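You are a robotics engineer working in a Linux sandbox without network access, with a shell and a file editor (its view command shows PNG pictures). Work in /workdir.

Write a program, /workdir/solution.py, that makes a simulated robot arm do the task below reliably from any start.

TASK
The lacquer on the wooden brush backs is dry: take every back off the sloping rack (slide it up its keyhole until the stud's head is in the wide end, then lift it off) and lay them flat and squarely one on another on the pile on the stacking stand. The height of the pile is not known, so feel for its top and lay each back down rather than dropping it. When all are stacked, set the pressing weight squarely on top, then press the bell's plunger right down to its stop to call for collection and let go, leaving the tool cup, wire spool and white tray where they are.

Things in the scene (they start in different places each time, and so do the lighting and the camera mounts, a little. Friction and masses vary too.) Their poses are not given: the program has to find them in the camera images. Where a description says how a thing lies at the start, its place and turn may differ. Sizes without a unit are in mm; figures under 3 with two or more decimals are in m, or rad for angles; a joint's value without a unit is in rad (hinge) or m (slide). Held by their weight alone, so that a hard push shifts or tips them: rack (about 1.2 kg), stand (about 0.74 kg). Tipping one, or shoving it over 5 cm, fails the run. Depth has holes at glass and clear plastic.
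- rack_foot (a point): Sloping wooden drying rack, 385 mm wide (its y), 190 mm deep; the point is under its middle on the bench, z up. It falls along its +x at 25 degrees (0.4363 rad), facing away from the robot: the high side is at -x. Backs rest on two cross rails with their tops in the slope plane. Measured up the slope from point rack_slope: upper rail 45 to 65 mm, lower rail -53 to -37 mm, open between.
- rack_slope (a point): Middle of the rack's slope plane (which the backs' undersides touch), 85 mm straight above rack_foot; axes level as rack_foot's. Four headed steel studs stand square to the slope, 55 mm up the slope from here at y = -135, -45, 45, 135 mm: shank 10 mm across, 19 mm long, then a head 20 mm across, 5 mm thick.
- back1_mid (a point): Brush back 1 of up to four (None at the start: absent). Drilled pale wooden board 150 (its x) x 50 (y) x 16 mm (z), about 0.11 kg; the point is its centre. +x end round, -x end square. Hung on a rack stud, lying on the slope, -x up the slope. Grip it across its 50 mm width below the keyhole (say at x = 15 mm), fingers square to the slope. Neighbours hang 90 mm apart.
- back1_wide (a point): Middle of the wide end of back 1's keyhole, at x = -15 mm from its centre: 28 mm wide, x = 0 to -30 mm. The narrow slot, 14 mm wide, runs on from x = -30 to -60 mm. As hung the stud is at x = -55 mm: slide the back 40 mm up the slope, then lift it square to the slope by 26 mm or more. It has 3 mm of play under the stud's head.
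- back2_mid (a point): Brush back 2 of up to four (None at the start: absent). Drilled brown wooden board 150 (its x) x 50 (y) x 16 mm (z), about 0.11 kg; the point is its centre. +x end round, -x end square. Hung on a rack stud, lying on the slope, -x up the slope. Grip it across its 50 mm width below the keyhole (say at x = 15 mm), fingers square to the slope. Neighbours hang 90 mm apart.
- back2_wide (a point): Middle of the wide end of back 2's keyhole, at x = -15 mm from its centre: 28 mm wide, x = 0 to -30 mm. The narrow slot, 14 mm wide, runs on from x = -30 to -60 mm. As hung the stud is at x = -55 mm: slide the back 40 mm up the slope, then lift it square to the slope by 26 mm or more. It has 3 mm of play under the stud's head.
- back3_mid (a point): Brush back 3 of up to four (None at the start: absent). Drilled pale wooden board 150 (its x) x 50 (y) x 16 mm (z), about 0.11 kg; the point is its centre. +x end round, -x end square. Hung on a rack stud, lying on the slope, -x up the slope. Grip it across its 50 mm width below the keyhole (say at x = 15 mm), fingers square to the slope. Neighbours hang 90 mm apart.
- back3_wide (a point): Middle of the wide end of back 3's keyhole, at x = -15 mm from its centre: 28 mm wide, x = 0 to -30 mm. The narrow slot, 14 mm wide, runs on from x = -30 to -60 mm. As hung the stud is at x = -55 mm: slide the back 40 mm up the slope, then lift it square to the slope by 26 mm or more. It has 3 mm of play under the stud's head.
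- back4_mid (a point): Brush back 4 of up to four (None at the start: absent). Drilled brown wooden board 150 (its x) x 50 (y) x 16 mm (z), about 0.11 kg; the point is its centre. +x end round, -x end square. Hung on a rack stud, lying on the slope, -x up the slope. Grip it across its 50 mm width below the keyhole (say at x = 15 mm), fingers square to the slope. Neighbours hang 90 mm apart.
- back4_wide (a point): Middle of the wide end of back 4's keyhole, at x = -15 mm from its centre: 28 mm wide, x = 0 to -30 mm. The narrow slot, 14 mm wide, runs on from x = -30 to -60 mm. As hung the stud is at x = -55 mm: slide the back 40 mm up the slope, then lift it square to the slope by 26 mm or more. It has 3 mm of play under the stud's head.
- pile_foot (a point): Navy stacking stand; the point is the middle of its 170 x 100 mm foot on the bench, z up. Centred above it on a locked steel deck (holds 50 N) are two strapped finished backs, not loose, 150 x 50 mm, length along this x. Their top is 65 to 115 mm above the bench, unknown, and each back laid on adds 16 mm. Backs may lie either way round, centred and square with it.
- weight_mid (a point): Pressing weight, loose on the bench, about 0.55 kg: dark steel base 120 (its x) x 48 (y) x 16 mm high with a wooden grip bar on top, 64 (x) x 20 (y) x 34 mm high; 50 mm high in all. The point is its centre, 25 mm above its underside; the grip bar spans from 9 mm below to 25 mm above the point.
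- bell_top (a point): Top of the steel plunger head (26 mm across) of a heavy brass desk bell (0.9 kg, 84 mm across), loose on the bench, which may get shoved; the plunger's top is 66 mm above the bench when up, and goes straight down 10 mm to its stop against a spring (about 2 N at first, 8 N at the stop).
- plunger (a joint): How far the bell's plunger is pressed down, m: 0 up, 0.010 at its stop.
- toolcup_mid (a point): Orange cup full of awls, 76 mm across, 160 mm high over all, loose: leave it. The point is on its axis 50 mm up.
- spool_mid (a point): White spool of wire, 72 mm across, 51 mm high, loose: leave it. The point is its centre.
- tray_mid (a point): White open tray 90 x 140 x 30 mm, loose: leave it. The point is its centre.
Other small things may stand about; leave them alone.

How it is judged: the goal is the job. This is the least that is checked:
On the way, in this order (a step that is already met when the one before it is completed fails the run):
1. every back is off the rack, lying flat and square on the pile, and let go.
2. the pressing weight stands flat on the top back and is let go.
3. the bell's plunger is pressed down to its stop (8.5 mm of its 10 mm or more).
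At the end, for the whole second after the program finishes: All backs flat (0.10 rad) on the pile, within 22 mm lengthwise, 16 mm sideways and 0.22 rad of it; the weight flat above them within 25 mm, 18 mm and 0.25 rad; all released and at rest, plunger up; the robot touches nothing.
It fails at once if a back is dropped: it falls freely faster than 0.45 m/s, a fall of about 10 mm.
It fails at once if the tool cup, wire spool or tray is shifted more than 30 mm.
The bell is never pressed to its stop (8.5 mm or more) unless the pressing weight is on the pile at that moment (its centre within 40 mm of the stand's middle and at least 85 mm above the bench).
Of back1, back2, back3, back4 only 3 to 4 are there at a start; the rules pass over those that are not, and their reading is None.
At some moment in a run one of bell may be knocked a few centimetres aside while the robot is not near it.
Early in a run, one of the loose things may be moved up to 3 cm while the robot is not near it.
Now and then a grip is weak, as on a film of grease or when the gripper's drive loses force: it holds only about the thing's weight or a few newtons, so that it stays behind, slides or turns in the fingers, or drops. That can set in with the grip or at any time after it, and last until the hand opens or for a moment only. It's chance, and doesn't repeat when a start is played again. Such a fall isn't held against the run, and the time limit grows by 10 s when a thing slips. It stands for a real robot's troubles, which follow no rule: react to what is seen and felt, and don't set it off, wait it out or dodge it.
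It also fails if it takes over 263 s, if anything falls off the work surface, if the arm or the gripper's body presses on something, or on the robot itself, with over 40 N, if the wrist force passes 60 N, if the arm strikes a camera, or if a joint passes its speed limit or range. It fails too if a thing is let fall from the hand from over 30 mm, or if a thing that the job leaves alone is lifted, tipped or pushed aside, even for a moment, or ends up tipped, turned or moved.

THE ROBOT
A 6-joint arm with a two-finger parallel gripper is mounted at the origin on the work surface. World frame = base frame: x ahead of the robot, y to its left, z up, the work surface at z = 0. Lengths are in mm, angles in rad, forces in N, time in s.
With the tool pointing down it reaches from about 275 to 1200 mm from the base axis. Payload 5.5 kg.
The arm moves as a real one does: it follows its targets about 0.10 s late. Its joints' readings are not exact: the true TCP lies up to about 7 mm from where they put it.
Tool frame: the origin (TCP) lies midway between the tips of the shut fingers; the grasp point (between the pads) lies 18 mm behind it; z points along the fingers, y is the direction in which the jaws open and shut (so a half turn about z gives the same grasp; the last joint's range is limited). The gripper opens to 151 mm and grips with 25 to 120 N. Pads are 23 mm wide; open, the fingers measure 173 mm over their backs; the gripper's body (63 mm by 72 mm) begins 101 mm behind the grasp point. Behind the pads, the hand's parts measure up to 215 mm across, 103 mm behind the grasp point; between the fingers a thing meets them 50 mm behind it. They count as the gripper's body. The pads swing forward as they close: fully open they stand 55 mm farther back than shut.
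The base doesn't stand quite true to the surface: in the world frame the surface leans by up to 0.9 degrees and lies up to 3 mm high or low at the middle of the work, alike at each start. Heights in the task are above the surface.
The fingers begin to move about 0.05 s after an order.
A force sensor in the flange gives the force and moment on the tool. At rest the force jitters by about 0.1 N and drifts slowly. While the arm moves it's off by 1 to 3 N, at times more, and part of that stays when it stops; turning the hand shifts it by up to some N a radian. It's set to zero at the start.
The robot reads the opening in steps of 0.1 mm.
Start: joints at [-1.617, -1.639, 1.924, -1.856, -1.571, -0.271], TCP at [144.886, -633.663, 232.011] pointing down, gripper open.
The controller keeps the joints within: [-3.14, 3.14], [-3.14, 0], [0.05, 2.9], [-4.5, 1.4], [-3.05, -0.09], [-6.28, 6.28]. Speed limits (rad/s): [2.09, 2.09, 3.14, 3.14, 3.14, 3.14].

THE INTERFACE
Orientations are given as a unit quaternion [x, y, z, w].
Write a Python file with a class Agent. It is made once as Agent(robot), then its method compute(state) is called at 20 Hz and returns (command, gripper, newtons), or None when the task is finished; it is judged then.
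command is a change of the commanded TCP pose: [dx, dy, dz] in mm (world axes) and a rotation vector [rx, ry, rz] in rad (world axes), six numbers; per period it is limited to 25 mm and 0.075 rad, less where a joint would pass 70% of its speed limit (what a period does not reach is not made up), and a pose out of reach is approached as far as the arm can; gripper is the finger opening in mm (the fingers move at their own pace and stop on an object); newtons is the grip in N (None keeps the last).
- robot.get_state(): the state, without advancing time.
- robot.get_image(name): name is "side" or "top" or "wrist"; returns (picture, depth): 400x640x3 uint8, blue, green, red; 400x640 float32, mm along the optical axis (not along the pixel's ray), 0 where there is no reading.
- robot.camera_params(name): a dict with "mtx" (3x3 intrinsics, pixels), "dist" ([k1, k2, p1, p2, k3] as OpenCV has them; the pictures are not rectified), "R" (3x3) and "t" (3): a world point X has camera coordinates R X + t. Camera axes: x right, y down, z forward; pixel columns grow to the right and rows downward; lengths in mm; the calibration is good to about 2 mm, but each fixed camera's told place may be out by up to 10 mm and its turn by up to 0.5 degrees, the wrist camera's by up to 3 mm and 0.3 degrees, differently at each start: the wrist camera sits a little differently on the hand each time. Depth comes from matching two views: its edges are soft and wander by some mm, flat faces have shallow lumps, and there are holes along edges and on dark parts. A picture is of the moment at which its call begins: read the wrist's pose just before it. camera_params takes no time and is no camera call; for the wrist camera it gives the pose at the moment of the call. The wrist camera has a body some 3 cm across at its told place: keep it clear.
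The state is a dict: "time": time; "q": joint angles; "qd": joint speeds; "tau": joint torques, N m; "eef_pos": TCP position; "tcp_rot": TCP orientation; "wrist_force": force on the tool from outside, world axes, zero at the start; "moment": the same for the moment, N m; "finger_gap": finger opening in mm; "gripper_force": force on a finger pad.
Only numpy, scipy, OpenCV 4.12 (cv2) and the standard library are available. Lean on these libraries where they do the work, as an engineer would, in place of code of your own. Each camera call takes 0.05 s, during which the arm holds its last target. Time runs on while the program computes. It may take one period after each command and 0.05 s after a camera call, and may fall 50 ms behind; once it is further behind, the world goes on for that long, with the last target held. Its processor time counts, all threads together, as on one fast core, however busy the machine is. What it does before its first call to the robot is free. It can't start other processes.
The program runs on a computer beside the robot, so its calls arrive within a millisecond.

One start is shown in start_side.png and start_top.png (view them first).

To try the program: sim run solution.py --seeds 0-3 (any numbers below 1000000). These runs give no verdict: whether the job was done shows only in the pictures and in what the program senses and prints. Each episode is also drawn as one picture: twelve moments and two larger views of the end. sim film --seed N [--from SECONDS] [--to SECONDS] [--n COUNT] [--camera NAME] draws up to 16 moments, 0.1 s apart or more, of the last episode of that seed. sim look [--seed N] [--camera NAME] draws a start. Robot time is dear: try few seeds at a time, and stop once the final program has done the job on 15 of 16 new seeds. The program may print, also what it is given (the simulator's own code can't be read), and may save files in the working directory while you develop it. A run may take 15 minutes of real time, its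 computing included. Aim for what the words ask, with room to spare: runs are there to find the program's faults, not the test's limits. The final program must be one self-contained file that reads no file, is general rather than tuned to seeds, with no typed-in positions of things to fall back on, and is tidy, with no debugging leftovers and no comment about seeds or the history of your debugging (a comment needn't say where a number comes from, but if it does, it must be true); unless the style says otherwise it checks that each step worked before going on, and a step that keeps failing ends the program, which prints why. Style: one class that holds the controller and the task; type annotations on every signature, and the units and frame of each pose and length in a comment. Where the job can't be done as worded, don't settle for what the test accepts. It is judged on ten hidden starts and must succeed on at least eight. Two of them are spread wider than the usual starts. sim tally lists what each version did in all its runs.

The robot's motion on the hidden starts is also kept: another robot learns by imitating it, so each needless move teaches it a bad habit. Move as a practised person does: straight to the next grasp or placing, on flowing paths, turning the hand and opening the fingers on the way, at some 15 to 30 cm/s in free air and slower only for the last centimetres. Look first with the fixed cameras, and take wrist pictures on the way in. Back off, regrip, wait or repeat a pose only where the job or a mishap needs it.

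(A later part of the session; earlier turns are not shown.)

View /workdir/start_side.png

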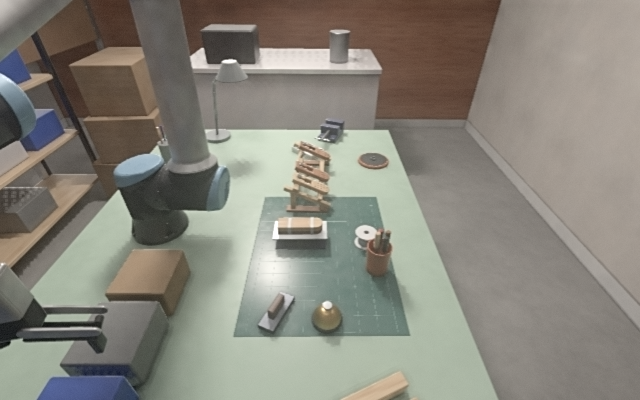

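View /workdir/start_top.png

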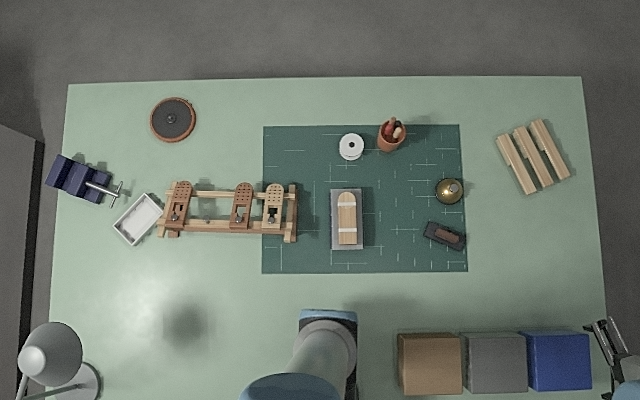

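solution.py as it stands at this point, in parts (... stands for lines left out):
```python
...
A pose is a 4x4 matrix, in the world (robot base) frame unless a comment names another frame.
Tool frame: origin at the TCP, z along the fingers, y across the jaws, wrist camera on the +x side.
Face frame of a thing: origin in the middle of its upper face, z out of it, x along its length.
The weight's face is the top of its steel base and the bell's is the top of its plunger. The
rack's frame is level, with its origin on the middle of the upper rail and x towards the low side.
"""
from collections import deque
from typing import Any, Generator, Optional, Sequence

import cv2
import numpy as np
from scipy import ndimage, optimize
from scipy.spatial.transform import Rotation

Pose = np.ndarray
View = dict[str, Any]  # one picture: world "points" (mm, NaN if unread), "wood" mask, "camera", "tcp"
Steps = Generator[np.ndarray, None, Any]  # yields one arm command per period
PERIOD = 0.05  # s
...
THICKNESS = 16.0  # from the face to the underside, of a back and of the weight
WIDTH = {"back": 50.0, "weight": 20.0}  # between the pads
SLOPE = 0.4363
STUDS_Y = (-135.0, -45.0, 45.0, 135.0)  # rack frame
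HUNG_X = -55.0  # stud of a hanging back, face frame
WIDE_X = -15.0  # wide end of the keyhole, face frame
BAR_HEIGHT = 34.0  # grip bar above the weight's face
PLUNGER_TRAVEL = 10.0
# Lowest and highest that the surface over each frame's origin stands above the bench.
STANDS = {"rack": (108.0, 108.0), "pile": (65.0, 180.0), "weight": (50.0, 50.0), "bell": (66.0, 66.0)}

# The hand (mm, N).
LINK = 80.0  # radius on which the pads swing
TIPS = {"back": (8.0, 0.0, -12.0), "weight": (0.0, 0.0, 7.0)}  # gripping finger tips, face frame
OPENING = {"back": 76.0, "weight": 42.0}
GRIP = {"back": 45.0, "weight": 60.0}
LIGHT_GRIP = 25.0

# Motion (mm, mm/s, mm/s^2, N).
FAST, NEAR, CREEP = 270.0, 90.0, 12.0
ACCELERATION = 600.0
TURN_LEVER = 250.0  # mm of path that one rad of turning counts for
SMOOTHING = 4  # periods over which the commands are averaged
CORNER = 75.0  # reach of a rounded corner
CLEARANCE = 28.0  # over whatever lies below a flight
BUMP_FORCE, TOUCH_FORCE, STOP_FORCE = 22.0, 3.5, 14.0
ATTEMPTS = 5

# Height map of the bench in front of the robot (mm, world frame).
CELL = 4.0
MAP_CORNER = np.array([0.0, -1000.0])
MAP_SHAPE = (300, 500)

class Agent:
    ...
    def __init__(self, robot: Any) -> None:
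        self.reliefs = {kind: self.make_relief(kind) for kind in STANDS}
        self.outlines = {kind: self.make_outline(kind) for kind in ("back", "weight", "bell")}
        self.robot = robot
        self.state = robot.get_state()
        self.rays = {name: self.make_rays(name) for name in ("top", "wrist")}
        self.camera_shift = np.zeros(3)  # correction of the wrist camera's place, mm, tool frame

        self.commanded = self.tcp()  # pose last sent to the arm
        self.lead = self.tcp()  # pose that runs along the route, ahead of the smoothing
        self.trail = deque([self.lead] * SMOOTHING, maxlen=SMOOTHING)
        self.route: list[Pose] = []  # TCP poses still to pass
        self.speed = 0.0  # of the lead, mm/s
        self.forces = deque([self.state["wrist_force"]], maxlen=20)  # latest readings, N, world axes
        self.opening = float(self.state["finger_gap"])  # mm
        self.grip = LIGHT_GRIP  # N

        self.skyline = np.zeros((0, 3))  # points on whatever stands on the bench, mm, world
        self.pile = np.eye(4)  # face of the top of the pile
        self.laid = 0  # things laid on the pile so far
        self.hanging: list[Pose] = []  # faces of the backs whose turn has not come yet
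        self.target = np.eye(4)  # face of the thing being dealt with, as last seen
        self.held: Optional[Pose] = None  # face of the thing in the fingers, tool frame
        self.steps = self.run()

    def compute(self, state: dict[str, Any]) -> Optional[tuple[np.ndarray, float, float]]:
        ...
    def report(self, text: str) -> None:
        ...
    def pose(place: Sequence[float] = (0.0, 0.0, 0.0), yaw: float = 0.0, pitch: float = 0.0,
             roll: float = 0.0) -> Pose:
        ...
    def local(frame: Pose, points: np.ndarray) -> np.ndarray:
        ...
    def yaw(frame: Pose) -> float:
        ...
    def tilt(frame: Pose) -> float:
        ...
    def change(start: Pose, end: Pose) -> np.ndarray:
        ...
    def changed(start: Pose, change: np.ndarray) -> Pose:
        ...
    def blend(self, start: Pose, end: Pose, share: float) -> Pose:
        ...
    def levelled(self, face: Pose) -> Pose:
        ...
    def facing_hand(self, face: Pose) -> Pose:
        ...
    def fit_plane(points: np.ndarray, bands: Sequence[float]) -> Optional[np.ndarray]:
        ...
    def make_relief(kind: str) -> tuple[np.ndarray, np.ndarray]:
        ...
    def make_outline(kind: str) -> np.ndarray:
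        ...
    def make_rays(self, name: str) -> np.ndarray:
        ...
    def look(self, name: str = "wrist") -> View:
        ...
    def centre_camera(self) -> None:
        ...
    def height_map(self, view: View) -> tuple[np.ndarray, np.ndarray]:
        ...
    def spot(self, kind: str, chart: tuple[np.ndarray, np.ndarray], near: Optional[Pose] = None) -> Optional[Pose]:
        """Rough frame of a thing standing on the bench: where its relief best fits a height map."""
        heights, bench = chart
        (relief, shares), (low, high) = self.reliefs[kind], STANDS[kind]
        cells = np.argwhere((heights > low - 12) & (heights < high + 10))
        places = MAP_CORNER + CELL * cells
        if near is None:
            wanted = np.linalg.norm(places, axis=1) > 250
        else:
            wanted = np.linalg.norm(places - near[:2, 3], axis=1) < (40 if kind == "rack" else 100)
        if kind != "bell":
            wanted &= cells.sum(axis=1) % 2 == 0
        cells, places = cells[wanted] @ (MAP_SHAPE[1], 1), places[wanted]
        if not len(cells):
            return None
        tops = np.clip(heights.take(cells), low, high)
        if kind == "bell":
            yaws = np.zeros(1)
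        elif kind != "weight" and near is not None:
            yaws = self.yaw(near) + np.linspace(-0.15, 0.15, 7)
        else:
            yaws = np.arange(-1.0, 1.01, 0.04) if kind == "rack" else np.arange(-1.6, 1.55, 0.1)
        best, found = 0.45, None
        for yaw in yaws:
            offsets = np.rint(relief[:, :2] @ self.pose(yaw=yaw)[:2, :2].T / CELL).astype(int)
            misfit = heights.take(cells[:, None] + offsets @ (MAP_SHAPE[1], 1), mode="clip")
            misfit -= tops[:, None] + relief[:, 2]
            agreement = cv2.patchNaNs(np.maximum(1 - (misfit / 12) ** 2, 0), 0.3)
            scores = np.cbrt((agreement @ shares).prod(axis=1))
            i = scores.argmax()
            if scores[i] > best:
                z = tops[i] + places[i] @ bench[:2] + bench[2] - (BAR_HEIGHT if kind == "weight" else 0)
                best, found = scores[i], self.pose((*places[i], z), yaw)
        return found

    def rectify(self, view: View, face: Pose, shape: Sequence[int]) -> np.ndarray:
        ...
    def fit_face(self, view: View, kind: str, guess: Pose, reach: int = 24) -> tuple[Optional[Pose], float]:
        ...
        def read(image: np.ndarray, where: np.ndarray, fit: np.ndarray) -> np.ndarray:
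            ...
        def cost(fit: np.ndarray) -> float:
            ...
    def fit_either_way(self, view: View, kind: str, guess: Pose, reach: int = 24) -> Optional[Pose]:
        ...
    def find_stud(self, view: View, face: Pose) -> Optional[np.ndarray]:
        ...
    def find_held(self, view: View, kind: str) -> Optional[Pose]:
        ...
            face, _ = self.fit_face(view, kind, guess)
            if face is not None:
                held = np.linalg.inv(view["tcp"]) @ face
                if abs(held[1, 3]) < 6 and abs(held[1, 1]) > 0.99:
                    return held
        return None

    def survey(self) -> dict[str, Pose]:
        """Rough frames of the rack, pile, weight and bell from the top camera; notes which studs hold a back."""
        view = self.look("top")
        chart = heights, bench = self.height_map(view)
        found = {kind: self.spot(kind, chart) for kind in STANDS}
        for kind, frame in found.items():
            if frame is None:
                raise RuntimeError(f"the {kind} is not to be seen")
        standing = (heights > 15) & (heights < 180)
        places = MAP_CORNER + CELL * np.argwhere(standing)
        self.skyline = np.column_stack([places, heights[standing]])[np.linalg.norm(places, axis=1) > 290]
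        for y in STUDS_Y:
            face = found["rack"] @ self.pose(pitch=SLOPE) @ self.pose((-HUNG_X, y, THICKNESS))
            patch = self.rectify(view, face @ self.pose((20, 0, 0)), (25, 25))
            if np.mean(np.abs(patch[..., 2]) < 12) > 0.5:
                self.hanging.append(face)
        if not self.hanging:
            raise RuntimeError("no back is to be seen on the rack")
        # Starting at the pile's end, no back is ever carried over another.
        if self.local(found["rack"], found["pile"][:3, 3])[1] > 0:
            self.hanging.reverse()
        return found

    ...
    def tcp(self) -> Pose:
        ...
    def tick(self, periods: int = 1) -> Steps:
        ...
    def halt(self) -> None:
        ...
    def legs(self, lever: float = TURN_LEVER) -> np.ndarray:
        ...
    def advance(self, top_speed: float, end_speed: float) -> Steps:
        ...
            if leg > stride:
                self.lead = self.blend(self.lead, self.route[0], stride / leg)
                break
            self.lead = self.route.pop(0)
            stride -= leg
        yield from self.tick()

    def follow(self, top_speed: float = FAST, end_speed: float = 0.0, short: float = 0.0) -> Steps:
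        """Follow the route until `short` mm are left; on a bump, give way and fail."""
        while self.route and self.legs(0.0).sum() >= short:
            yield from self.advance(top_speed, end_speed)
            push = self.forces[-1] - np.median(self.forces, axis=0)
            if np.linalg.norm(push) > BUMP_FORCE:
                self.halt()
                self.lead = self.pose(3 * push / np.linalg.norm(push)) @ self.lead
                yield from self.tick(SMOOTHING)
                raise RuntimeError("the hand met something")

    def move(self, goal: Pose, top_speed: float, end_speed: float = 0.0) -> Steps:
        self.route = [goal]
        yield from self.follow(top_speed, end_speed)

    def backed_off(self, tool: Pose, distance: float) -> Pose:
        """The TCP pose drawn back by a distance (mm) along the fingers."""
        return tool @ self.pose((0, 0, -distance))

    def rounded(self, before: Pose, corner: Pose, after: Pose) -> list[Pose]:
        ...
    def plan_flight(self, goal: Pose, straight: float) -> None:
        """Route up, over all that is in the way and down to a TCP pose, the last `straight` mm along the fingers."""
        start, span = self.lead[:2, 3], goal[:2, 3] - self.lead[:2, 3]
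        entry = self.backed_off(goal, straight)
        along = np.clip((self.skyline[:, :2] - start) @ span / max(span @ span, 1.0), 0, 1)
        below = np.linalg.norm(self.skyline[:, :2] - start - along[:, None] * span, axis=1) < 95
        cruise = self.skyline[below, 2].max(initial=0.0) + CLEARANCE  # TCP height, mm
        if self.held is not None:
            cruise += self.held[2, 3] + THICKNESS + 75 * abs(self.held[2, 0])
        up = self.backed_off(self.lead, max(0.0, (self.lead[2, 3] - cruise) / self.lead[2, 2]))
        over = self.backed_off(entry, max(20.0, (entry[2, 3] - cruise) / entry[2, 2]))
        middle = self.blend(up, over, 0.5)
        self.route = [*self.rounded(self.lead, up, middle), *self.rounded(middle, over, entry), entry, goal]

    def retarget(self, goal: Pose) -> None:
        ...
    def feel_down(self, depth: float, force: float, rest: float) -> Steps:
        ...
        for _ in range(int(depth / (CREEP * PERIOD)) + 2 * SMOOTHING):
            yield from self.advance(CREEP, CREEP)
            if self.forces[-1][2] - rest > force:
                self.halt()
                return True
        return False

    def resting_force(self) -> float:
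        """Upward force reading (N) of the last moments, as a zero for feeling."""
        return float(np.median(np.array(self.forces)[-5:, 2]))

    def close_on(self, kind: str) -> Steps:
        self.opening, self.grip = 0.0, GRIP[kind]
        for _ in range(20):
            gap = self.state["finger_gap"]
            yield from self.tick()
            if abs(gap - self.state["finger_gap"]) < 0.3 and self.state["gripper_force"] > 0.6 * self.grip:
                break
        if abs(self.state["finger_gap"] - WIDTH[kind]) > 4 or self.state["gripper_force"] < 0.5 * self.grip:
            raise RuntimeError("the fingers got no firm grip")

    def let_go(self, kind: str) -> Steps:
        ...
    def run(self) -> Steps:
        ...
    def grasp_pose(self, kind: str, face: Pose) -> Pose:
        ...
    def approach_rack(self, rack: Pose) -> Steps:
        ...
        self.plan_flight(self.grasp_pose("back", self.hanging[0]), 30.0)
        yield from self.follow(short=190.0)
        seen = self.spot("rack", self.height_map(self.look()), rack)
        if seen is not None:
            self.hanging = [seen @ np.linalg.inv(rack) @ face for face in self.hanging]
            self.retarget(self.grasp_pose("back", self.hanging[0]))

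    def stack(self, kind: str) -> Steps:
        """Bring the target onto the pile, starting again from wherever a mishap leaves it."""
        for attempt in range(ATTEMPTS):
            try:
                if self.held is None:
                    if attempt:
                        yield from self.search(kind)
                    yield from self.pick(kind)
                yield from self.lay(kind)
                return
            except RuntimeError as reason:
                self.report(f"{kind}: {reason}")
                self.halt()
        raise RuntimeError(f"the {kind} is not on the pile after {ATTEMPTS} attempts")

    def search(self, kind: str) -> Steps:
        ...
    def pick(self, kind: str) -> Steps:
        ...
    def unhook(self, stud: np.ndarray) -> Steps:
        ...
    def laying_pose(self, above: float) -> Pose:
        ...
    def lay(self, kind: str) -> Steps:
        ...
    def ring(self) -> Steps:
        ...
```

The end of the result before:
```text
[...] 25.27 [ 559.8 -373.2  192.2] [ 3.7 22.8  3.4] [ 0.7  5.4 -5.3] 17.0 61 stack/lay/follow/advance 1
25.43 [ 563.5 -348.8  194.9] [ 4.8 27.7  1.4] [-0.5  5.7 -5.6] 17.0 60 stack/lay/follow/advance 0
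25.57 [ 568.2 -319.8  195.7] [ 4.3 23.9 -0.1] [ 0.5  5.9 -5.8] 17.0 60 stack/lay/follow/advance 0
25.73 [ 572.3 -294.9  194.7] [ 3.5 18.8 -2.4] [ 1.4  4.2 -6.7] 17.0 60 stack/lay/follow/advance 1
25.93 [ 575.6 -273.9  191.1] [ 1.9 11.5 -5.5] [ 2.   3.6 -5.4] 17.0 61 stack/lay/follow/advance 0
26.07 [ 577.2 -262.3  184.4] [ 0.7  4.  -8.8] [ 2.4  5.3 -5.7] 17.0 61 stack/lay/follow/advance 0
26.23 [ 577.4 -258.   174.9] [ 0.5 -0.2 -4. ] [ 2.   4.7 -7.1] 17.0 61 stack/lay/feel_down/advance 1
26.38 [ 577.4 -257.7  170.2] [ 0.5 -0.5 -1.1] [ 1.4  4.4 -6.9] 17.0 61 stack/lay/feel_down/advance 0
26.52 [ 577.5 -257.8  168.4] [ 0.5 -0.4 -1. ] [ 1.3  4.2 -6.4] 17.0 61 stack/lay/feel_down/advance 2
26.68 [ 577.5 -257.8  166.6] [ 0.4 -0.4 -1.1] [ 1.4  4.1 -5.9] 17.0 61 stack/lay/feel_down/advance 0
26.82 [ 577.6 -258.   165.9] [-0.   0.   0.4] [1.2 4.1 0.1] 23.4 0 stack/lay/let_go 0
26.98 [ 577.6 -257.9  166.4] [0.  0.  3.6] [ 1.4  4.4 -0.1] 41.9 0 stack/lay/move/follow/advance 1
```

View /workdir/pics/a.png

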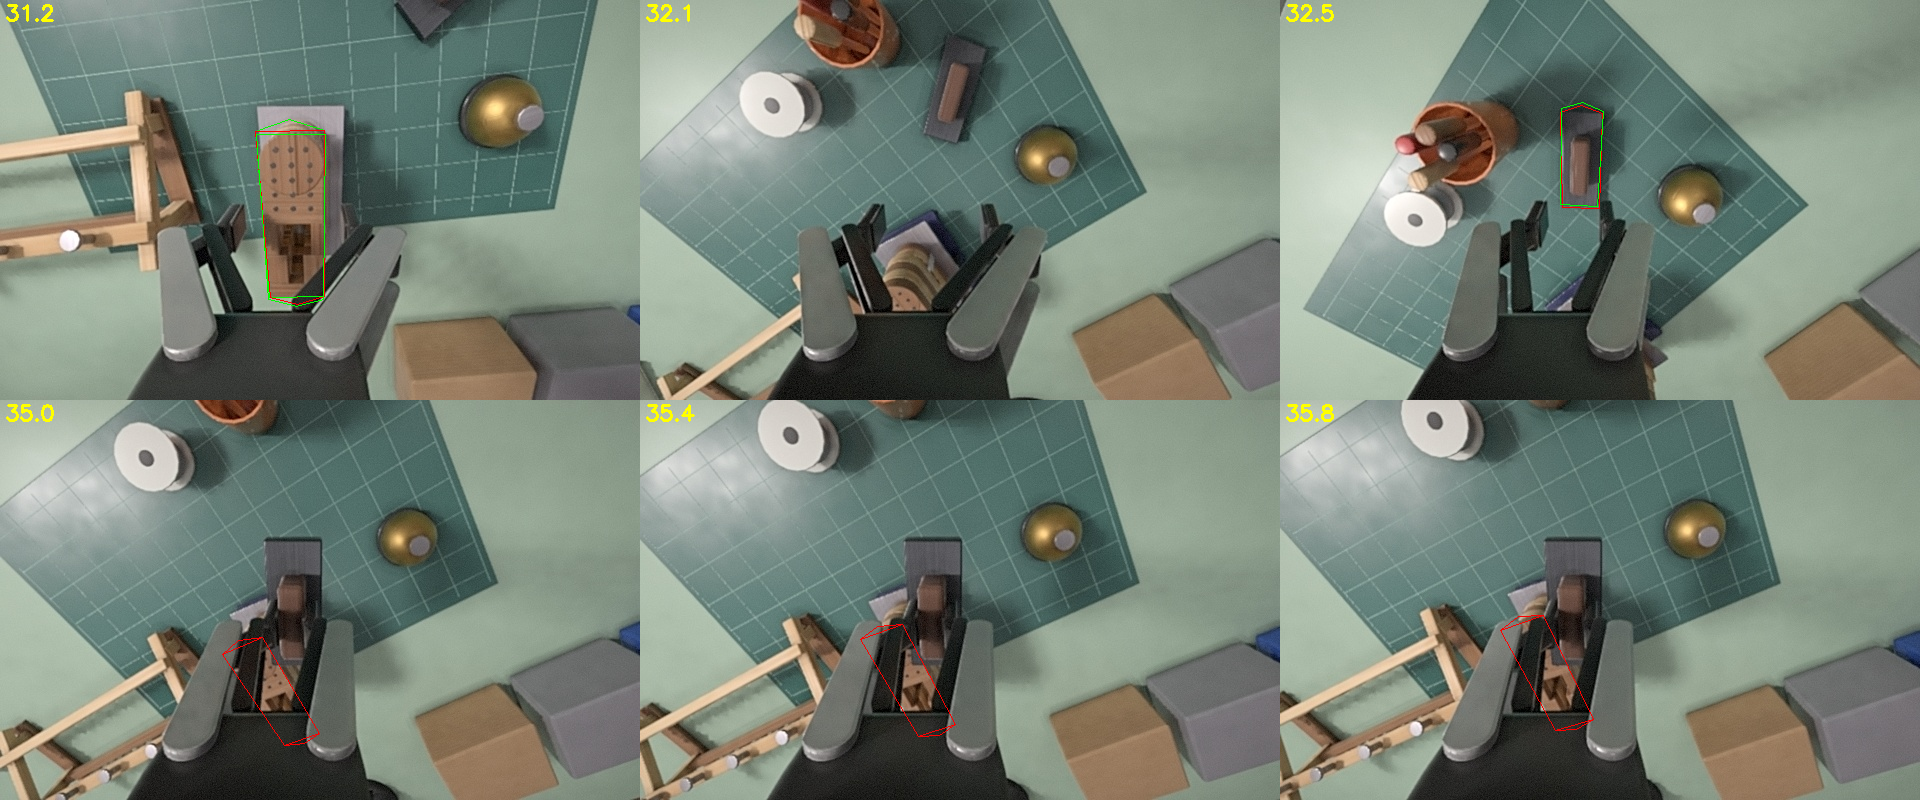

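```bash
cd /workdir; python3 - <<'E'
s=open('solution.py').read()
def rep(a,b):
    global s
    assert s.count(a)==1,a
    s=s.replace(a,b)
rep('''"bell": (66.0, 66.0)}
''','''"bell": (66.0, 66.0)}
LEAST_MATCH = {"rack": 0.42, "pile": 0.45, "weight": 0.6, "bell": 0.58}  # of a relief with a height map
''')
rep('''TIPS = {"back": (8.0, 0.0, -12.0), "weight": (0.0, 0.0, 7.0)}  # gripping finger tips, face frame
OPENING = {"back": 76.0, "weight": 42.0}
GRIP = {"back": 45.0, "weight": 60.0}
LIGHT_GRIP = 25.0
''','''GRIP_X = {"back": 10.0, "weight": 0.0}  # middle of the pads, face frame
TIPS_Z = {"back": -12.0, "weight": 7.0}  # finger tips, face frame
OPENING = {"back": 74.0, "weight": 40.0}
GRIP = {"back": 35.0, "weight": 40.0}
LIGHT_GRIP = 25.0
MAX_LEAN = 0.6  # rad, of the hand over the pile
''')
rep("BUMP_FORCE, TOUCH_FORCE, STOP_FORCE = 22.0, 3.5, 14.0\nATTEMPTS = 5","BUMP_FORCE, SNAG_FORCE, TOUCH_FORCE, PRESS_FORCE = 16.0, 8.0, 3.5, 13.0\nATTEMPTS = 6  # at any one step")
rep("best, found = 0.45, None","best, found = LEAST_MATCH[kind], None")
rep('''        self.pile = np.eye(4)  # face of the top of the pile
        self.laid = 0  # things laid on the pile so far
''','''        self.pile = np.eye(4)  # face of the upper strapped back
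        self.backs = 0  # backs to be stacked
        self.laid = 0  # things on the pile so far: the backs, then the weight
''')
rep('''        self.held: Optional''','''        self.hold = np.eye(4)  # TCP pose that grips the target, in the target's face frame
        self.held: Optional''')
rep("chart = heights, bench = self.height_map(view)\n","chart = self.height_map(view)\n        heights = chart[0]\n")
rep('''    def follow(self, top_speed: float = FAST, end_speed: float = 0.0, short: float = 0.0) -> Steps:
        """Follow the route until `short` mm are left; on a bump, give way and fail."""''','''    def follow(self, top_speed: float = FAST, end_speed: float = 0.0, short: float = 0.0,
               limit: float = BUMP_FORCE) -> Steps:
        """Follow the route until `short` mm are left; on a push of over `limit` N, give way and fail."""''')
rep("np.linalg.norm(push) > BUMP_FORCE","np.linalg.norm(push) > limit")
rep('''end_speed: float = 0.0) -> Steps:
        self.route = [goal]
        yield from self.follow(top_speed, end_speed)''','''end_speed: float = 0.0, limit: float = BUMP_FORCE) -> Steps:
        """Go straight to a TCP pose."""
        self.route = [goal]
        yield from self.follow(top_speed, end_speed, limit=limit)''')
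rep('''        along = np.clip((self.skyline[:, :2] - start) @ span / max(span @ span, 1.0), 0, 1)
        below = np.linalg.norm(self.skyline[:, :2] - start - along[:, None] * span, axis=1) < 95
        cruise = self.skyline[below, 2].max(initial=0.0) + CLEARANCE  # TCP height, mm
''','''        crest = [self.level(self.laid) @ (x, 0, BAR_HEIGHT * (self.laid > self.backs), 1) for x in (-75, 0, 75)]
        peaks = np.vstack([self.skyline, np.array(crest)[:, :3]])
        along = np.clip((peaks[:, :2] - start) @ span / max(span @ span, 1.0), 0, 1)
        below = np.linalg.norm(peaks[:, :2] - start - along[:, None] * span, axis=1) < 95
        cruise = peaks[below, 2].max(initial=0.0) + CLEARANCE  # TCP height, mm
''')
rep('''    def survey(self)''','''    def find_loose_back(self, view: View) -> Optional[Pose]:
        """Face of a back that lies anywhere but in its place on the rack or the pile."""
        points = view["points"]
        smooth = cv2.blur(cv2.medianBlur(np.nan_to_num(points), 3), (3, 3))
        normals = np.cross(cv2.Sobel(smooth, -1, 0, 1, ksize=5), cv2.Sobel(smooth, -1, 1, 0, ksize=5))
        normals /= np.linalg.norm(normals, axis=2, keepdims=True) + 1e-6
        flat = view["wood"] & (np.linalg.norm(cv2.blur(normals, (5, 5)), axis=2) > 0.95)
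        flat &= (normals[..., 2] > 0.3) & (np.abs(smooth[..., 2] - 105) < 110)
        for face in [*self.hanging, *map(self.level, range(self.laid + 1))]:
            flat &= (np.abs(self.local(face, smooth)) > (82, 32, 7)).any(axis=2)
        room = cv2.distanceTransform(flat.astype(np.uint8), cv2.DIST_L2, 3)
        for _ in range(5):
            seed = np.unravel_index(room.argmax(), room.shape)
            if room[seed] < 3:
                break
            distance = np.linalg.norm(smooth - smooth[seed], axis=2)
            frame = self.pose(smooth[seed])
            normal = normals[flat & (distance < 12)].mean(axis=0)
            frame[:3, :3] = Rotation.align_vectors(normal, (0, 0, 1))[0].as_matrix()
            best, found = 0.4, None
            for yaw in np.arange(0, 2 * np.pi, 0.3):
                # The broadest flat patch of a back lies midway between its keyhole and its round end.
                face, score = self.fit_face(view, "back", frame @ self.pose(yaw=yaw) @ self.pose((-37, 0, 0)))
                if score > best:
                    keyhole = self.rectify(view, face @ self.pose((WIDE_X, 0, 0)), (19, 19))[..., 2]
                    if np.mean(np.abs(keyhole) < 2) < 0.5:
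                        best, found = score, face
            if found is not None:
                return found
            room[distance < 45] = 0
        return None

    def survey(self)''')
a=s.index("    def close_on(")
s=s[:a]+'''    def grip_is_firm(self) -> bool:
        return self.state["gripper_force"] > 0.5 * self.grip

    def close_on(self, kind: str) -> Steps:
        self.opening, self.grip = 0.0, GRIP[kind]
        for _ in range(14):
            yield from self.tick()
            if self.state["gripper_force"] > 0.9 * self.grip and self.state["finger_gap"] < WIDTH[kind] + 1:
                break
        if abs(self.state["finger_gap"] - WIDTH[kind]) > 5 or not self.grip_is_firm():
            raise RuntimeError("the fingers got no firm grip")

    def let_go(self, kind: str, opening: float) -> Steps:
        """Open to `opening` mm; returns as soon as the pads are clear."""
        self.held, self.opening = None, opening
        for _ in range(20):
            if self.state["finger_gap"] > WIDTH[kind] + 7:
                return
            yield from self.tick()
        raise RuntimeError("the fingers do not open")

    # ------------------------------------------------------------------ gripping poses

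    def make_hold(self, kind: str, x: float, lean: float = 0.0, yaw: float = 0.0) -> Pose:
        """TCP pose, in the face frame, that grips at x (mm) with the fingers leaning lengthwise (rad)."""
        swing = LINK - np.sqrt(LINK ** 2 - (WIDTH[kind] / 2) ** 2)  # tips behind the TCP, mm
        tips = self.pose((x, 0, TIPS_Z[kind] + 10 * abs(np.sin(lean))), pitch=lean)
        return tips @ self.pose((0, 0, -swing), yaw, roll=np.pi)

    def aim_at(self, kind: str, face: Pose) -> None:
        """Make a thing the target, to be gripped in the usual way."""
        self.target = self.facing_hand(face) if kind == "weight" else face
        self.hold, self.opening = self.make_hold(kind, GRIP_X[kind]), OPENING[kind]

    def aim_at_loose_back(self, view: View, face: Pose) -> None:
        """Make a fallen back the target, with the grip that keeps the hand clearest of its surroundings."""
        points = view["points"][::3, ::3].reshape(-1, 3)
        points = points[(np.linalg.norm(points - face[:3, 3], axis=1) < 300) & (points[:, 2] < 200)]
        points = points[(np.abs(self.local(face, points) + (0, 0, 8)) > (78, 28, 11)).any(axis=1)]
        options = []
        for along, lean, yaw, opening in product((10, -10, 28, -30, 45, -50), (0, 0.3, -0.3, 0.55, -0.55),
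                                                 (0, np.pi), (OPENING["back"], 60.0)):
            hold = self.make_hold("back", along, lean, yaw)
            tool = face @ hold
            x, y, z = self.local(tool, points).T  # mm, tool frame
            fingers = (np.abs(x) < 15) & (np.abs(y) < opening / 2 + 13) & (z < -4)
            links = (np.abs(x) < 24) & (np.abs(y) < opening / 2 + 38) & (z < -50)
            body = (np.abs(x) < 45) & (np.abs(y) < 50) & (z < -115)
            camera = (np.abs(x - 80) < 50) & (np.abs(y) < 55) & (z < -195)
            awkward = (abs(along - 10) / 10 + 6 * abs(lean) + 2 * (opening < OPENING["back"])
                       + 30 * max(0.0, self.tilt(tool) - 0.5) + np.linalg.norm(self.change(self.lead, tool)[3:]))
            options.append((np.count_nonzero(fingers | links | body | camera) + awkward, len(options), hold, opening))
        self.target = face
        _, _, self.hold, self.opening = min(options)

    # ------------------------------------------------------------------ the pile

    def level(self, count: int) -> Pose:
        """Where the face of the pile's top belongs with `count` things laid on it."""
        return self.pile @ self.pose((0, 0, THICKNESS * count))

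    def misplacement(self, face: Pose, count: int) -> np.ndarray:
        """Offset of a face from a level of the pile: along, across, up (mm), turn and tilt (rad)."""
        turn = (self.yaw(face) - self.yaw(self.pile) + np.pi / 2) % np.pi - np.pi / 2
        return np.array([*self.local(self.level(count), face[:3, 3]), turn, self.tilt(face)])

    def lies_square(self, face: Pose, count: int) -> bool:
        return bool((np.abs(self.misplacement(face, count)) < (10, 7, 6, 0.09, 0.06)).all())

    def count_as_laid(self, kind: str, face: Optional[Pose]) -> bool:
        """Add a thing to the pile's count if it is seen lying square on top."""
        if face is None or not self.lies_square(face, self.laid + 1):
            return False
        self.laid += 1
        along, across, _, turn, _ = self.misplacement(face, self.laid)
        self.report(f"{kind} laid, off by {along:+.1f} mm along, {across:+.1f} mm across, {turn:+.3f} rad")
        return True

    def locate_pile(self, view: View) -> None:
        """Place the pile from its top, if that is in view; once begun it is only followed if it has moved."""
        top = self.fit_either_way(view, "back", self.level(self.laid), 40)
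        if top is None and not self.laid:
            rough = self.spot("pile", self.height_map(view), self.pile)
            top = None if rough is None else self.fit_either_way(view, "back", rough)
        if top is None or self.tilt(top) > 0.1:
            return
        if not self.laid or not self.lies_square(top, self.laid):
            self.pile = self.levelled(top) @ self.pose((0, 0, -THICKNESS * self.laid))

    def recount_pile(self, view: View) -> None:
        """Strike backs that a mishap has knocked off or askew from the pile's count."""
        for count in range(self.laid, -1, -1):
            top = self.fit_either_way(view, "back", self.level(count), 40)
            if top is not None:
                self.laid = count if self.lies_square(top, count) else max(0, count - 1)
                return

    def laying_pose(self) -> Pose:
        """TCP pose that holds the gripped thing square over the pile and as flat as may be, 4 mm clear."""
        place = self.level(self.laid + 1)
        if place[:2, 1] @ (self.lead @ self.held)[:2, 1] < 0:
            place = place @ self.pose(yaw=np.pi)
        tool = place @ np.linalg.inv(self.held)
        excess = max(0.0, self.tilt(tool) - MAX_LEAN)
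        upright = tool @ self.pose(pitch=-np.sign(tool[2, 0]) * excess)
        return self.pose((0, 0, 4 + 90 * np.sin(excess))) @ upright

    # ------------------------------------------------------------------ the task

    def run(self) -> Steps:
        found = self.survey()
        self.centre_camera()
        self.pile, self.backs = found["pile"], len(self.hanging)
        self.report(f"{self.backs} backs hang on the rack")
        yield from self.approach_rack(found["rack"])
        while self.laid <= self.backs:
            self.aim_at(self.next_kind(), self.hanging.pop(0) if self.hanging else found["weight"])
            yield from self.persist(self.stack, "stacking")
        self.target = found["bell"]
        yield from self.persist(self.ring, "ringing")

    def next_kind(self) -> str:
        return "back" if self.laid < self.backs else "weight"

    def persist(self, step: Callable[[bool], Steps], name: str) -> Steps:
        """Run a step until it works; it is told whether a mishap went before."""
        for attempt in range(ATTEMPTS):
            try:
                yield from step(attempt > 0)
                return
            except RuntimeError as reason:
                self.report(f"{name}: {reason}")
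                self.route, self.speed = [], 0.0
        raise RuntimeError(f"{name} failed {ATTEMPTS} times running")

    def approach_rack(self, rack: Pose) -> Steps:
        """Set off for the first back, and place the rack anew once the wrist camera sees it."""
        self.aim_at("back", self.hanging[0])
        self.plan_flight(self.target @ self.hold, 35.0)
        yield from self.follow(short=200.0)
        view = self.look()
        seen = self.spot("rack", self.height_map(view), rack)
        rough = self.target if seen is None else seen @ np.linalg.inv(rack) @ self.target
        face, _ = self.fit_face(view, "back", rough)
        face = rough if face is None else face
        self.hanging = [face @ np.linalg.inv(self.target) @ other for other in self.hanging]
        self.retarget(face @ self.hold)

    def stack(self, mishap: bool) -> Steps:
        """Bring the target onto the pile, and any back that is knocked off it meanwhile."""
        while True:
            if self.held is None:
                lies_well = mishap and (yield from self.search())
                if not lies_well:
                    yield from self.pick(self.next_kind())
            if self.held is not None:
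                yield from self.lay(self.next_kind())
            if self.laid + len(self.hanging) >= self.backs:
                return
            mishap = True

    def overlook(self, place: np.ndarray) -> Steps:
        """Rise to where the wrist camera has a free view of a place (x, y in mm, world); returns the view."""
        outwards = place / np.linalg.norm(place)
        station = outwards * max(340.0, np.linalg.norm(place) - 70)
        self.plan_flight(self.pose((*station, 270), np.arctan2(place[1], place[0]), roll=np.pi), 0.0)
        yield from self.follow()
        yield from self.tick(SMOOTHING)
        return self.look()

    def search(self) -> Steps:
        """Find the target again after a mishap and aim at it; returns True if it lies well on the pile."""
        kind = self.next_kind()
        yield from self.let_go(kind, max(self.opening, WIDTH[kind] + 14))
        yield from self.tick(SMOOTHING)
        if self.straddles_target():
            face, _ = self.fit_face(self.look(), kind, self.target, 45)
            if face is not None:
                self.target = face
                return self.count_as_laid(kind, face)
        lost = self.tcp()[:2, 3]
        for offset in ((0, 0), (60, -130), (60, 130), (-130, 0)):
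            view = yield from self.overlook(lost + offset)
            if self.count_as_laid(kind, self.fit_either_way(view, kind, self.level(self.laid + 1))):
                return True
            self.recount_pile(view)
            kind = self.next_kind()
            face = self.find_loose_back(view) if kind == "back" else self.find_loose_weight(view)
            if face is not None:
                if kind == "back":
                    self.aim_at_loose_back(view, face)
                else:
                    self.aim_at(kind, face)
                return False
        raise RuntimeError(f"the {kind} is nowhere to be seen lying within the hand's reach")

    def find_loose_weight(self, view: View) -> Optional[Pose]:
        return self.spot("weight", self.height_map(view))

    def straddles_target(self) -> bool:
        """Whether the fingers are on either side of the target, so that they can go straight to the grip."""
        grasp = self.target @ self.hold
        return bool((np.abs(self.local(grasp, self.lead[:3, 3])) < (50, 6, 30)).all()
                    and np.linalg.norm(self.change(self.lead, grasp)[3:]) < 0.2)

    def pick(self, kind: str) -> Steps:
        """Grip the target, placing it anew on the way in, and free it from its stud if it is on one."""
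        if self.straddles_target():
            self.route = [self.target @ self.hold]
        elif not self.route:
            self.plan_flight(self.target @ self.hold, 35.0)
        if kind == "weight" and self.legs(0.0).sum() > 170:
            yield from self.follow(short=170.0)
            seen = self.spot(kind, self.height_map(self.look()), self.target)
            if seen is not None:
                self.target = self.facing_hand(seen)
                self.retarget(self.target @ self.hold)
        yield from self.follow(short=75.0)
        view = self.look()
        face, _ = self.fit_face(view, kind, self.target)
        if face is None:
            raise RuntimeError(f"the {kind} is not where it was seen")
        self.target = face
        stud = self.find_stud(view, face) if kind == "back" else None
        self.retarget(face @ self.hold)
        yield from self.follow()
        yield from self.tick(SMOOTHING - 1)
        yield from self.close_on(kind)
        self.held = np.linalg.inv(self.hold)
        if stud is not None:
            yield from self.unhook(stud)

    def unhook(self, stud: np.ndarray) -> Steps:
        """Slide the gripped back until its wide end is at the stud (mm, world), and lift it off."""
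        normal = self.target[:3, 2]
        ease = 1.3 * normal  # off the rails, within the play under the stud's head, mm
        try:
            for _ in range(3):
                face = self.lead @ self.held
                error = self.local(face, stud)[:2] - (WIDE_X, 0)  # mm, face frame
                if (np.abs(error) < (3.2, 2.5)).all():
                    break
                slide = face[:3, :2] @ error
                self.route = [self.pose(ease + share * slide) @ self.lead for share in (0.1, 1.0)]
                ease = np.zeros(3)
                while self.route and self.grip_is_firm():
                    yield from self.step(NEAR)
                if not self.grip_is_firm():
                    raise RuntimeError("the grip went weak")
                yield from self.tick(SMOOTHING - 1)
                view = self.look()
                held = self.find_held(view, "back")
                if held is None or np.linalg.norm(held[:3, 3] - self.held[:3, 3]) > 5 or not self.grip_is_firm():
                    raise RuntimeError("the back slid in the fingers")
                self.held = held
                seen = self.find_stud(view, view["tcp"] @ held)
                stud = stud if seen is None else seen
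            else:
                raise RuntimeError("the stud does not come into the wide end")
        except RuntimeError:
            self.held = None
            raise
        on_rails = self.lead
        self.zero_force()
        try:
            yield from self.move(self.pose(32 * normal) @ on_rails, 1.5 * NEAR, 1.5 * NEAR, SNAG_FORCE)
        except RuntimeError:
            if self.held is not None:
                yield from self.move(on_rails, 2 * CREEP)
                self.held = None
            raise

    def check_load(self, view: View, kind: str) -> None:
        """See how the load sits in the fingers and steer for the pile accordingly."""
        held = self.find_held(view, kind)
        self.held = self.held if held is None else held
        goal = self.laying_pose()
        error = self.change(self.route[-1] if self.route else self.lead, goal)
        if abs(self.held[2, 0]) > 0.1 and np.linalg.norm(error[3:5]) > 0.1:
            self.report(f"the {kind} has turned in the fingers")
            self.plan_flight(goal, 8.0)
        else:
            self.retarget(goal)

    def lay(self, kind: str) -> Steps:
        """Carry the gripped thing to the pile, feel it down, let go and check how it lies."""
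        self.plan_flight(self.laying_pose(), 8.0)
        if np.linalg.norm(self.lead[:2, 3] - self.pile[:2, 3]) > 100:
            while self.route and np.linalg.norm(self.lead[:2, 3] - self.pile[:2, 3]) > 100:
                yield from self.step()
            view = self.look()
            if kind == "back":
                self.locate_pile(view)
            self.check_load(view, kind)
        yield from self.follow(end_speed=CREEP, short=22.0)
        self.check_load(self.look(), kind)
        yield from self.follow(end_speed=CREEP)
        yield from self.set_down(kind)
        self.target, self.hold = self.lead @ self.held, np.linalg.inv(self.held)
        yield from self.let_go(kind, OPENING[kind])
        yield from self.move(self.backed_off(self.lead, 35.0), FAST, FAST)
        if not self.count_as_laid(kind, self.fit_face(self.look(), kind, self.levelled(self.target))[0]):
            raise RuntimeError(f"the {kind} does not lie square on the pile")

    def set_down(self, kind: str) -> Steps:
        """Lower the load until the pile carries it. One that hangs askew is pressed flat in a light grip."""
        for _ in range(3):
            _, _, height, _, tilt = self.misplacement(self.lead @ self.held, self.laid + 1)
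            askew = tilt > 0.06
            if askew:
                self.grip = LIGHT_GRIP
            felt = yield from self.feel_down(max(height, 0.0) + 6, PRESS_FORCE if askew else TOUCH_FORCE,
                                             self.resting_force())
            if felt and not askew and self.misplacement(self.lead @ self.held, self.laid + 1)[2] < 3:
                return
            held = self.find_held(self.look(), kind)
            self.held = self.held if held is None else held
            _, _, height, _, tilt = self.misplacement(self.tcp() @ self.held, self.laid + 1)
            if height < 5 and tilt < 0.08:
                return
        raise RuntimeError(f"the {kind} does not come to rest on the pile")

    def ring(self, mishap: bool) -> Steps:
        """Press the plunger to its stop with the shut finger tips, and let it up again."""
        if mishap:
            view = yield from self.overlook(self.target[:2, 3])
            seen = self.spot("bell", self.height_map(view))
            if seen is None:
                raise RuntimeError("the bell is not to be seen")
            self.target = seen
        hand = self.pose((0, 0, 3), self.yaw(self.lead), roll=np.pi)  # TCP from the plunger's top, world axes
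        self.plan_flight(self.pose(self.target[:3, 3]) @ hand, 20.0)
        yield from self.follow(short=150.0)
        seen = self.spot("bell", self.height_map(self.look()), self.target)
        if seen is not None:
            self.target = seen
            self.retarget(self.pose(seen[:3, 3]) @ hand)
        yield from self.follow(short=70.0)
        view = self.look()
        seen = self.spot("bell", self.height_map(view), self.target)
        top, _ = self.fit_face(view, "bell", self.target if seen is None else seen, 10)
        if top is None:
            raise RuntimeError("the bell is not where it was seen")
        self.target, self.opening, self.grip = top, 0.0, GRIP["weight"]
        self.retarget(self.pose(top[:3, 3]) @ hand)
        yield from self.follow(end_speed=2 * CREEP)
        rest = self.resting_force()
        yield from self.move(self.backed_off(self.lead, -7.0), 2 * CREEP, CREEP)
        stopped = yield from self.feel_down(PLUNGER_TRAVEL + 4, PRESS_FORCE, rest)
        travel, spring = top[2, 3] - self.lead[2, 3], self.resting_force() - rest  # mm, N
        yield from self.tick(2)
        yield from self.move(self.backed_off(self.lead, 45.0), FAST, limit=np.inf)
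        yield from self.tick(SMOOTHING + 2)
        if not stopped or travel < PLUNGER_TRAVEL - 4.5 or spring < 5:
            raise RuntimeError("the plunger did not reach its stop")
        self.report(f"bell pressed to its stop, {travel:.1f} mm below its seen top, against {spring:.1f} N")
'''
rep("from typing import Any, ","from itertools import product\nfrom typing import Any, Callable, ")
a=s.index("    def follow("); b=s.index("    def move(")
s=s[:a]+'''    def step(self, top_speed: float = FAST, end_speed: float = 0.0, limit: float = BUMP_FORCE) -> Steps:
        """Advance for one period; on a sudden push of over `limit` N, give way and fail."""
        yield from self.advance(top_speed, end_speed)
        push = self.forces[-1] - np.median(self.forces, axis=0)
        if np.linalg.norm(push) > limit:
            self.halt()
            self.lead = self.pose(3 * push / np.linalg.norm(push)) @ self.lead
            yield from self.tick(SMOOTHING + 2)
            raise RuntimeError("the hand met something")

    def follow(self, top_speed: float = FAST, end_speed: float = 0.0, short: float = 0.0,
               limit: float = BUMP_FORCE) -> Steps:
        """Follow the route until `short` mm are left."""
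        while self.route and self.legs(0.0).sum() >= short:
            yield from self.step(top_speed, end_speed, limit)

'''+s[b:]
rep('''    def resting_force(''','''    def zero_force(self) -> None:
        """Measure pushes from the present force reading."""
        self.forces.extend([self.state["wrist_force"]] * self.forces.maxlen)

    def resting_force(''')
# the fingers must not narrow for the weight while they are still beside the last back
rep('''        self.hold, self.opening = self.make_hold(kind, GRIP_X[kind]), OPENING[kind]
''','''        self.hold, self.opening = self.make_hold(kind, GRIP_X[kind]), OPENING[kind]
''')
rep('''            self.aim_at(self.next_kind(), self.hanging.pop(0) if self.hanging else found["weight"])
''','''            if self.hanging:
                self.aim_at("back", self.hanging.pop(0))
            else:
                yield from self.approach_weight(found["weight"])
''')
rep('''        if kind == "weight" and self.legs(0.0).sum() > 170:
            yield from self.follow(short=170.0)
            seen = self.spot(kind, self.height_map(self.look()), self.target)
            if seen is not None:
                self.target = self.facing_hand(seen)
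                self.retarget(self.target @ self.hold)
''','')
rep('''    def stack(self''','''    def approach_weight(self, face: Pose) -> Steps:
        """Set off for the weight, and see on the way whether it has been moved."""
        self.plan_flight(self.facing_hand(face) @ self.make_hold("weight", GRIP_X["weight"]), 35.0)
        yield from self.follow(short=165.0)
        seen = self.spot("weight", self.height_map(self.look()), face)
        self.aim_at("weight", face if seen is None else seen)
        self.retarget(self.target @ self.hold)

    def stack(self''')
open('solution.py','w').write(s)
E
cat > inj.py <<'E'

# development only: open the fingers on purpose. PLAN: {things laid: (mm from pile, opening, periods)}
VERB=0
def fault(s,c,names):
    d=s.__dict__.setdefault('inj',{})
    if s.laid in PLAN and 'lay' in names and s.laid not in d:
        if np.linalg.norm(s.state['eef_pos'][:2]-s.pile[:2,3])<PLAN[s.laid][0]:
            d[s.laid]=1; d['n']=PLAN[s.laid][2]; d['g']=PLAN[s.laid][1]; print('  INJECT',round(s.state['time'],2),s.state['eef_pos'].round())
    if d.get('n',0)>0 and c[1]==0:
        d['n']-=1; return (c[0],d['g'],c[2])
    d['n']=0
    return c
E
(cat solution.py hooks.py inj.py; echo "PLAN={0:(200,49.85,60),1:(130,56,4),2:(300,56,4),3:(30,56,4),4:(200,26,4)}") > dev.py; sim run dev.py --seeds 3
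```

```text
seed 3: stopped at 63.53 s: the force at the wrist passed 60 N (63.53 s, 10.49 s of it while the program computed)
  peaks (forces smoothed over 0.04 s; joint_speed as a share of its limit): {'wrist_N': 60.31, 'joint_speed': 0.45}
  printed:
    tag 5620
      0.1 s: 4 backs hang on the rack
      INJECT 5.93 [473.  77. 157.]
      8.1 s: back laid, off by +0.1 mm along, +0.0 mm across, -0.006 rad
      INJECT 12.38 [461.  14. 164.]
     13.0 s: stacking: it slipped out of the fingers
     23.2 s: stacking: the back is nowhere to be seen lying within the hand's reach
     35.9 s: back laid, off by +0.6 mm along, +0.1 mm across, -0.005 rad
     39.1 s: stacking: it slipped out of the fingers
      INJECT 44.83 [466. 183. 165.]
     45.4 s: stacking: it slipped out of the fingers
     57.0 s: back laid, off by +0.5 mm along, -0.2 mm across, -0.012 rad
      INJECT 63.09 [450. -87. 164.]
seed 3 drawn, picture: /workdir/pics/film_18_3.png
1 run
```

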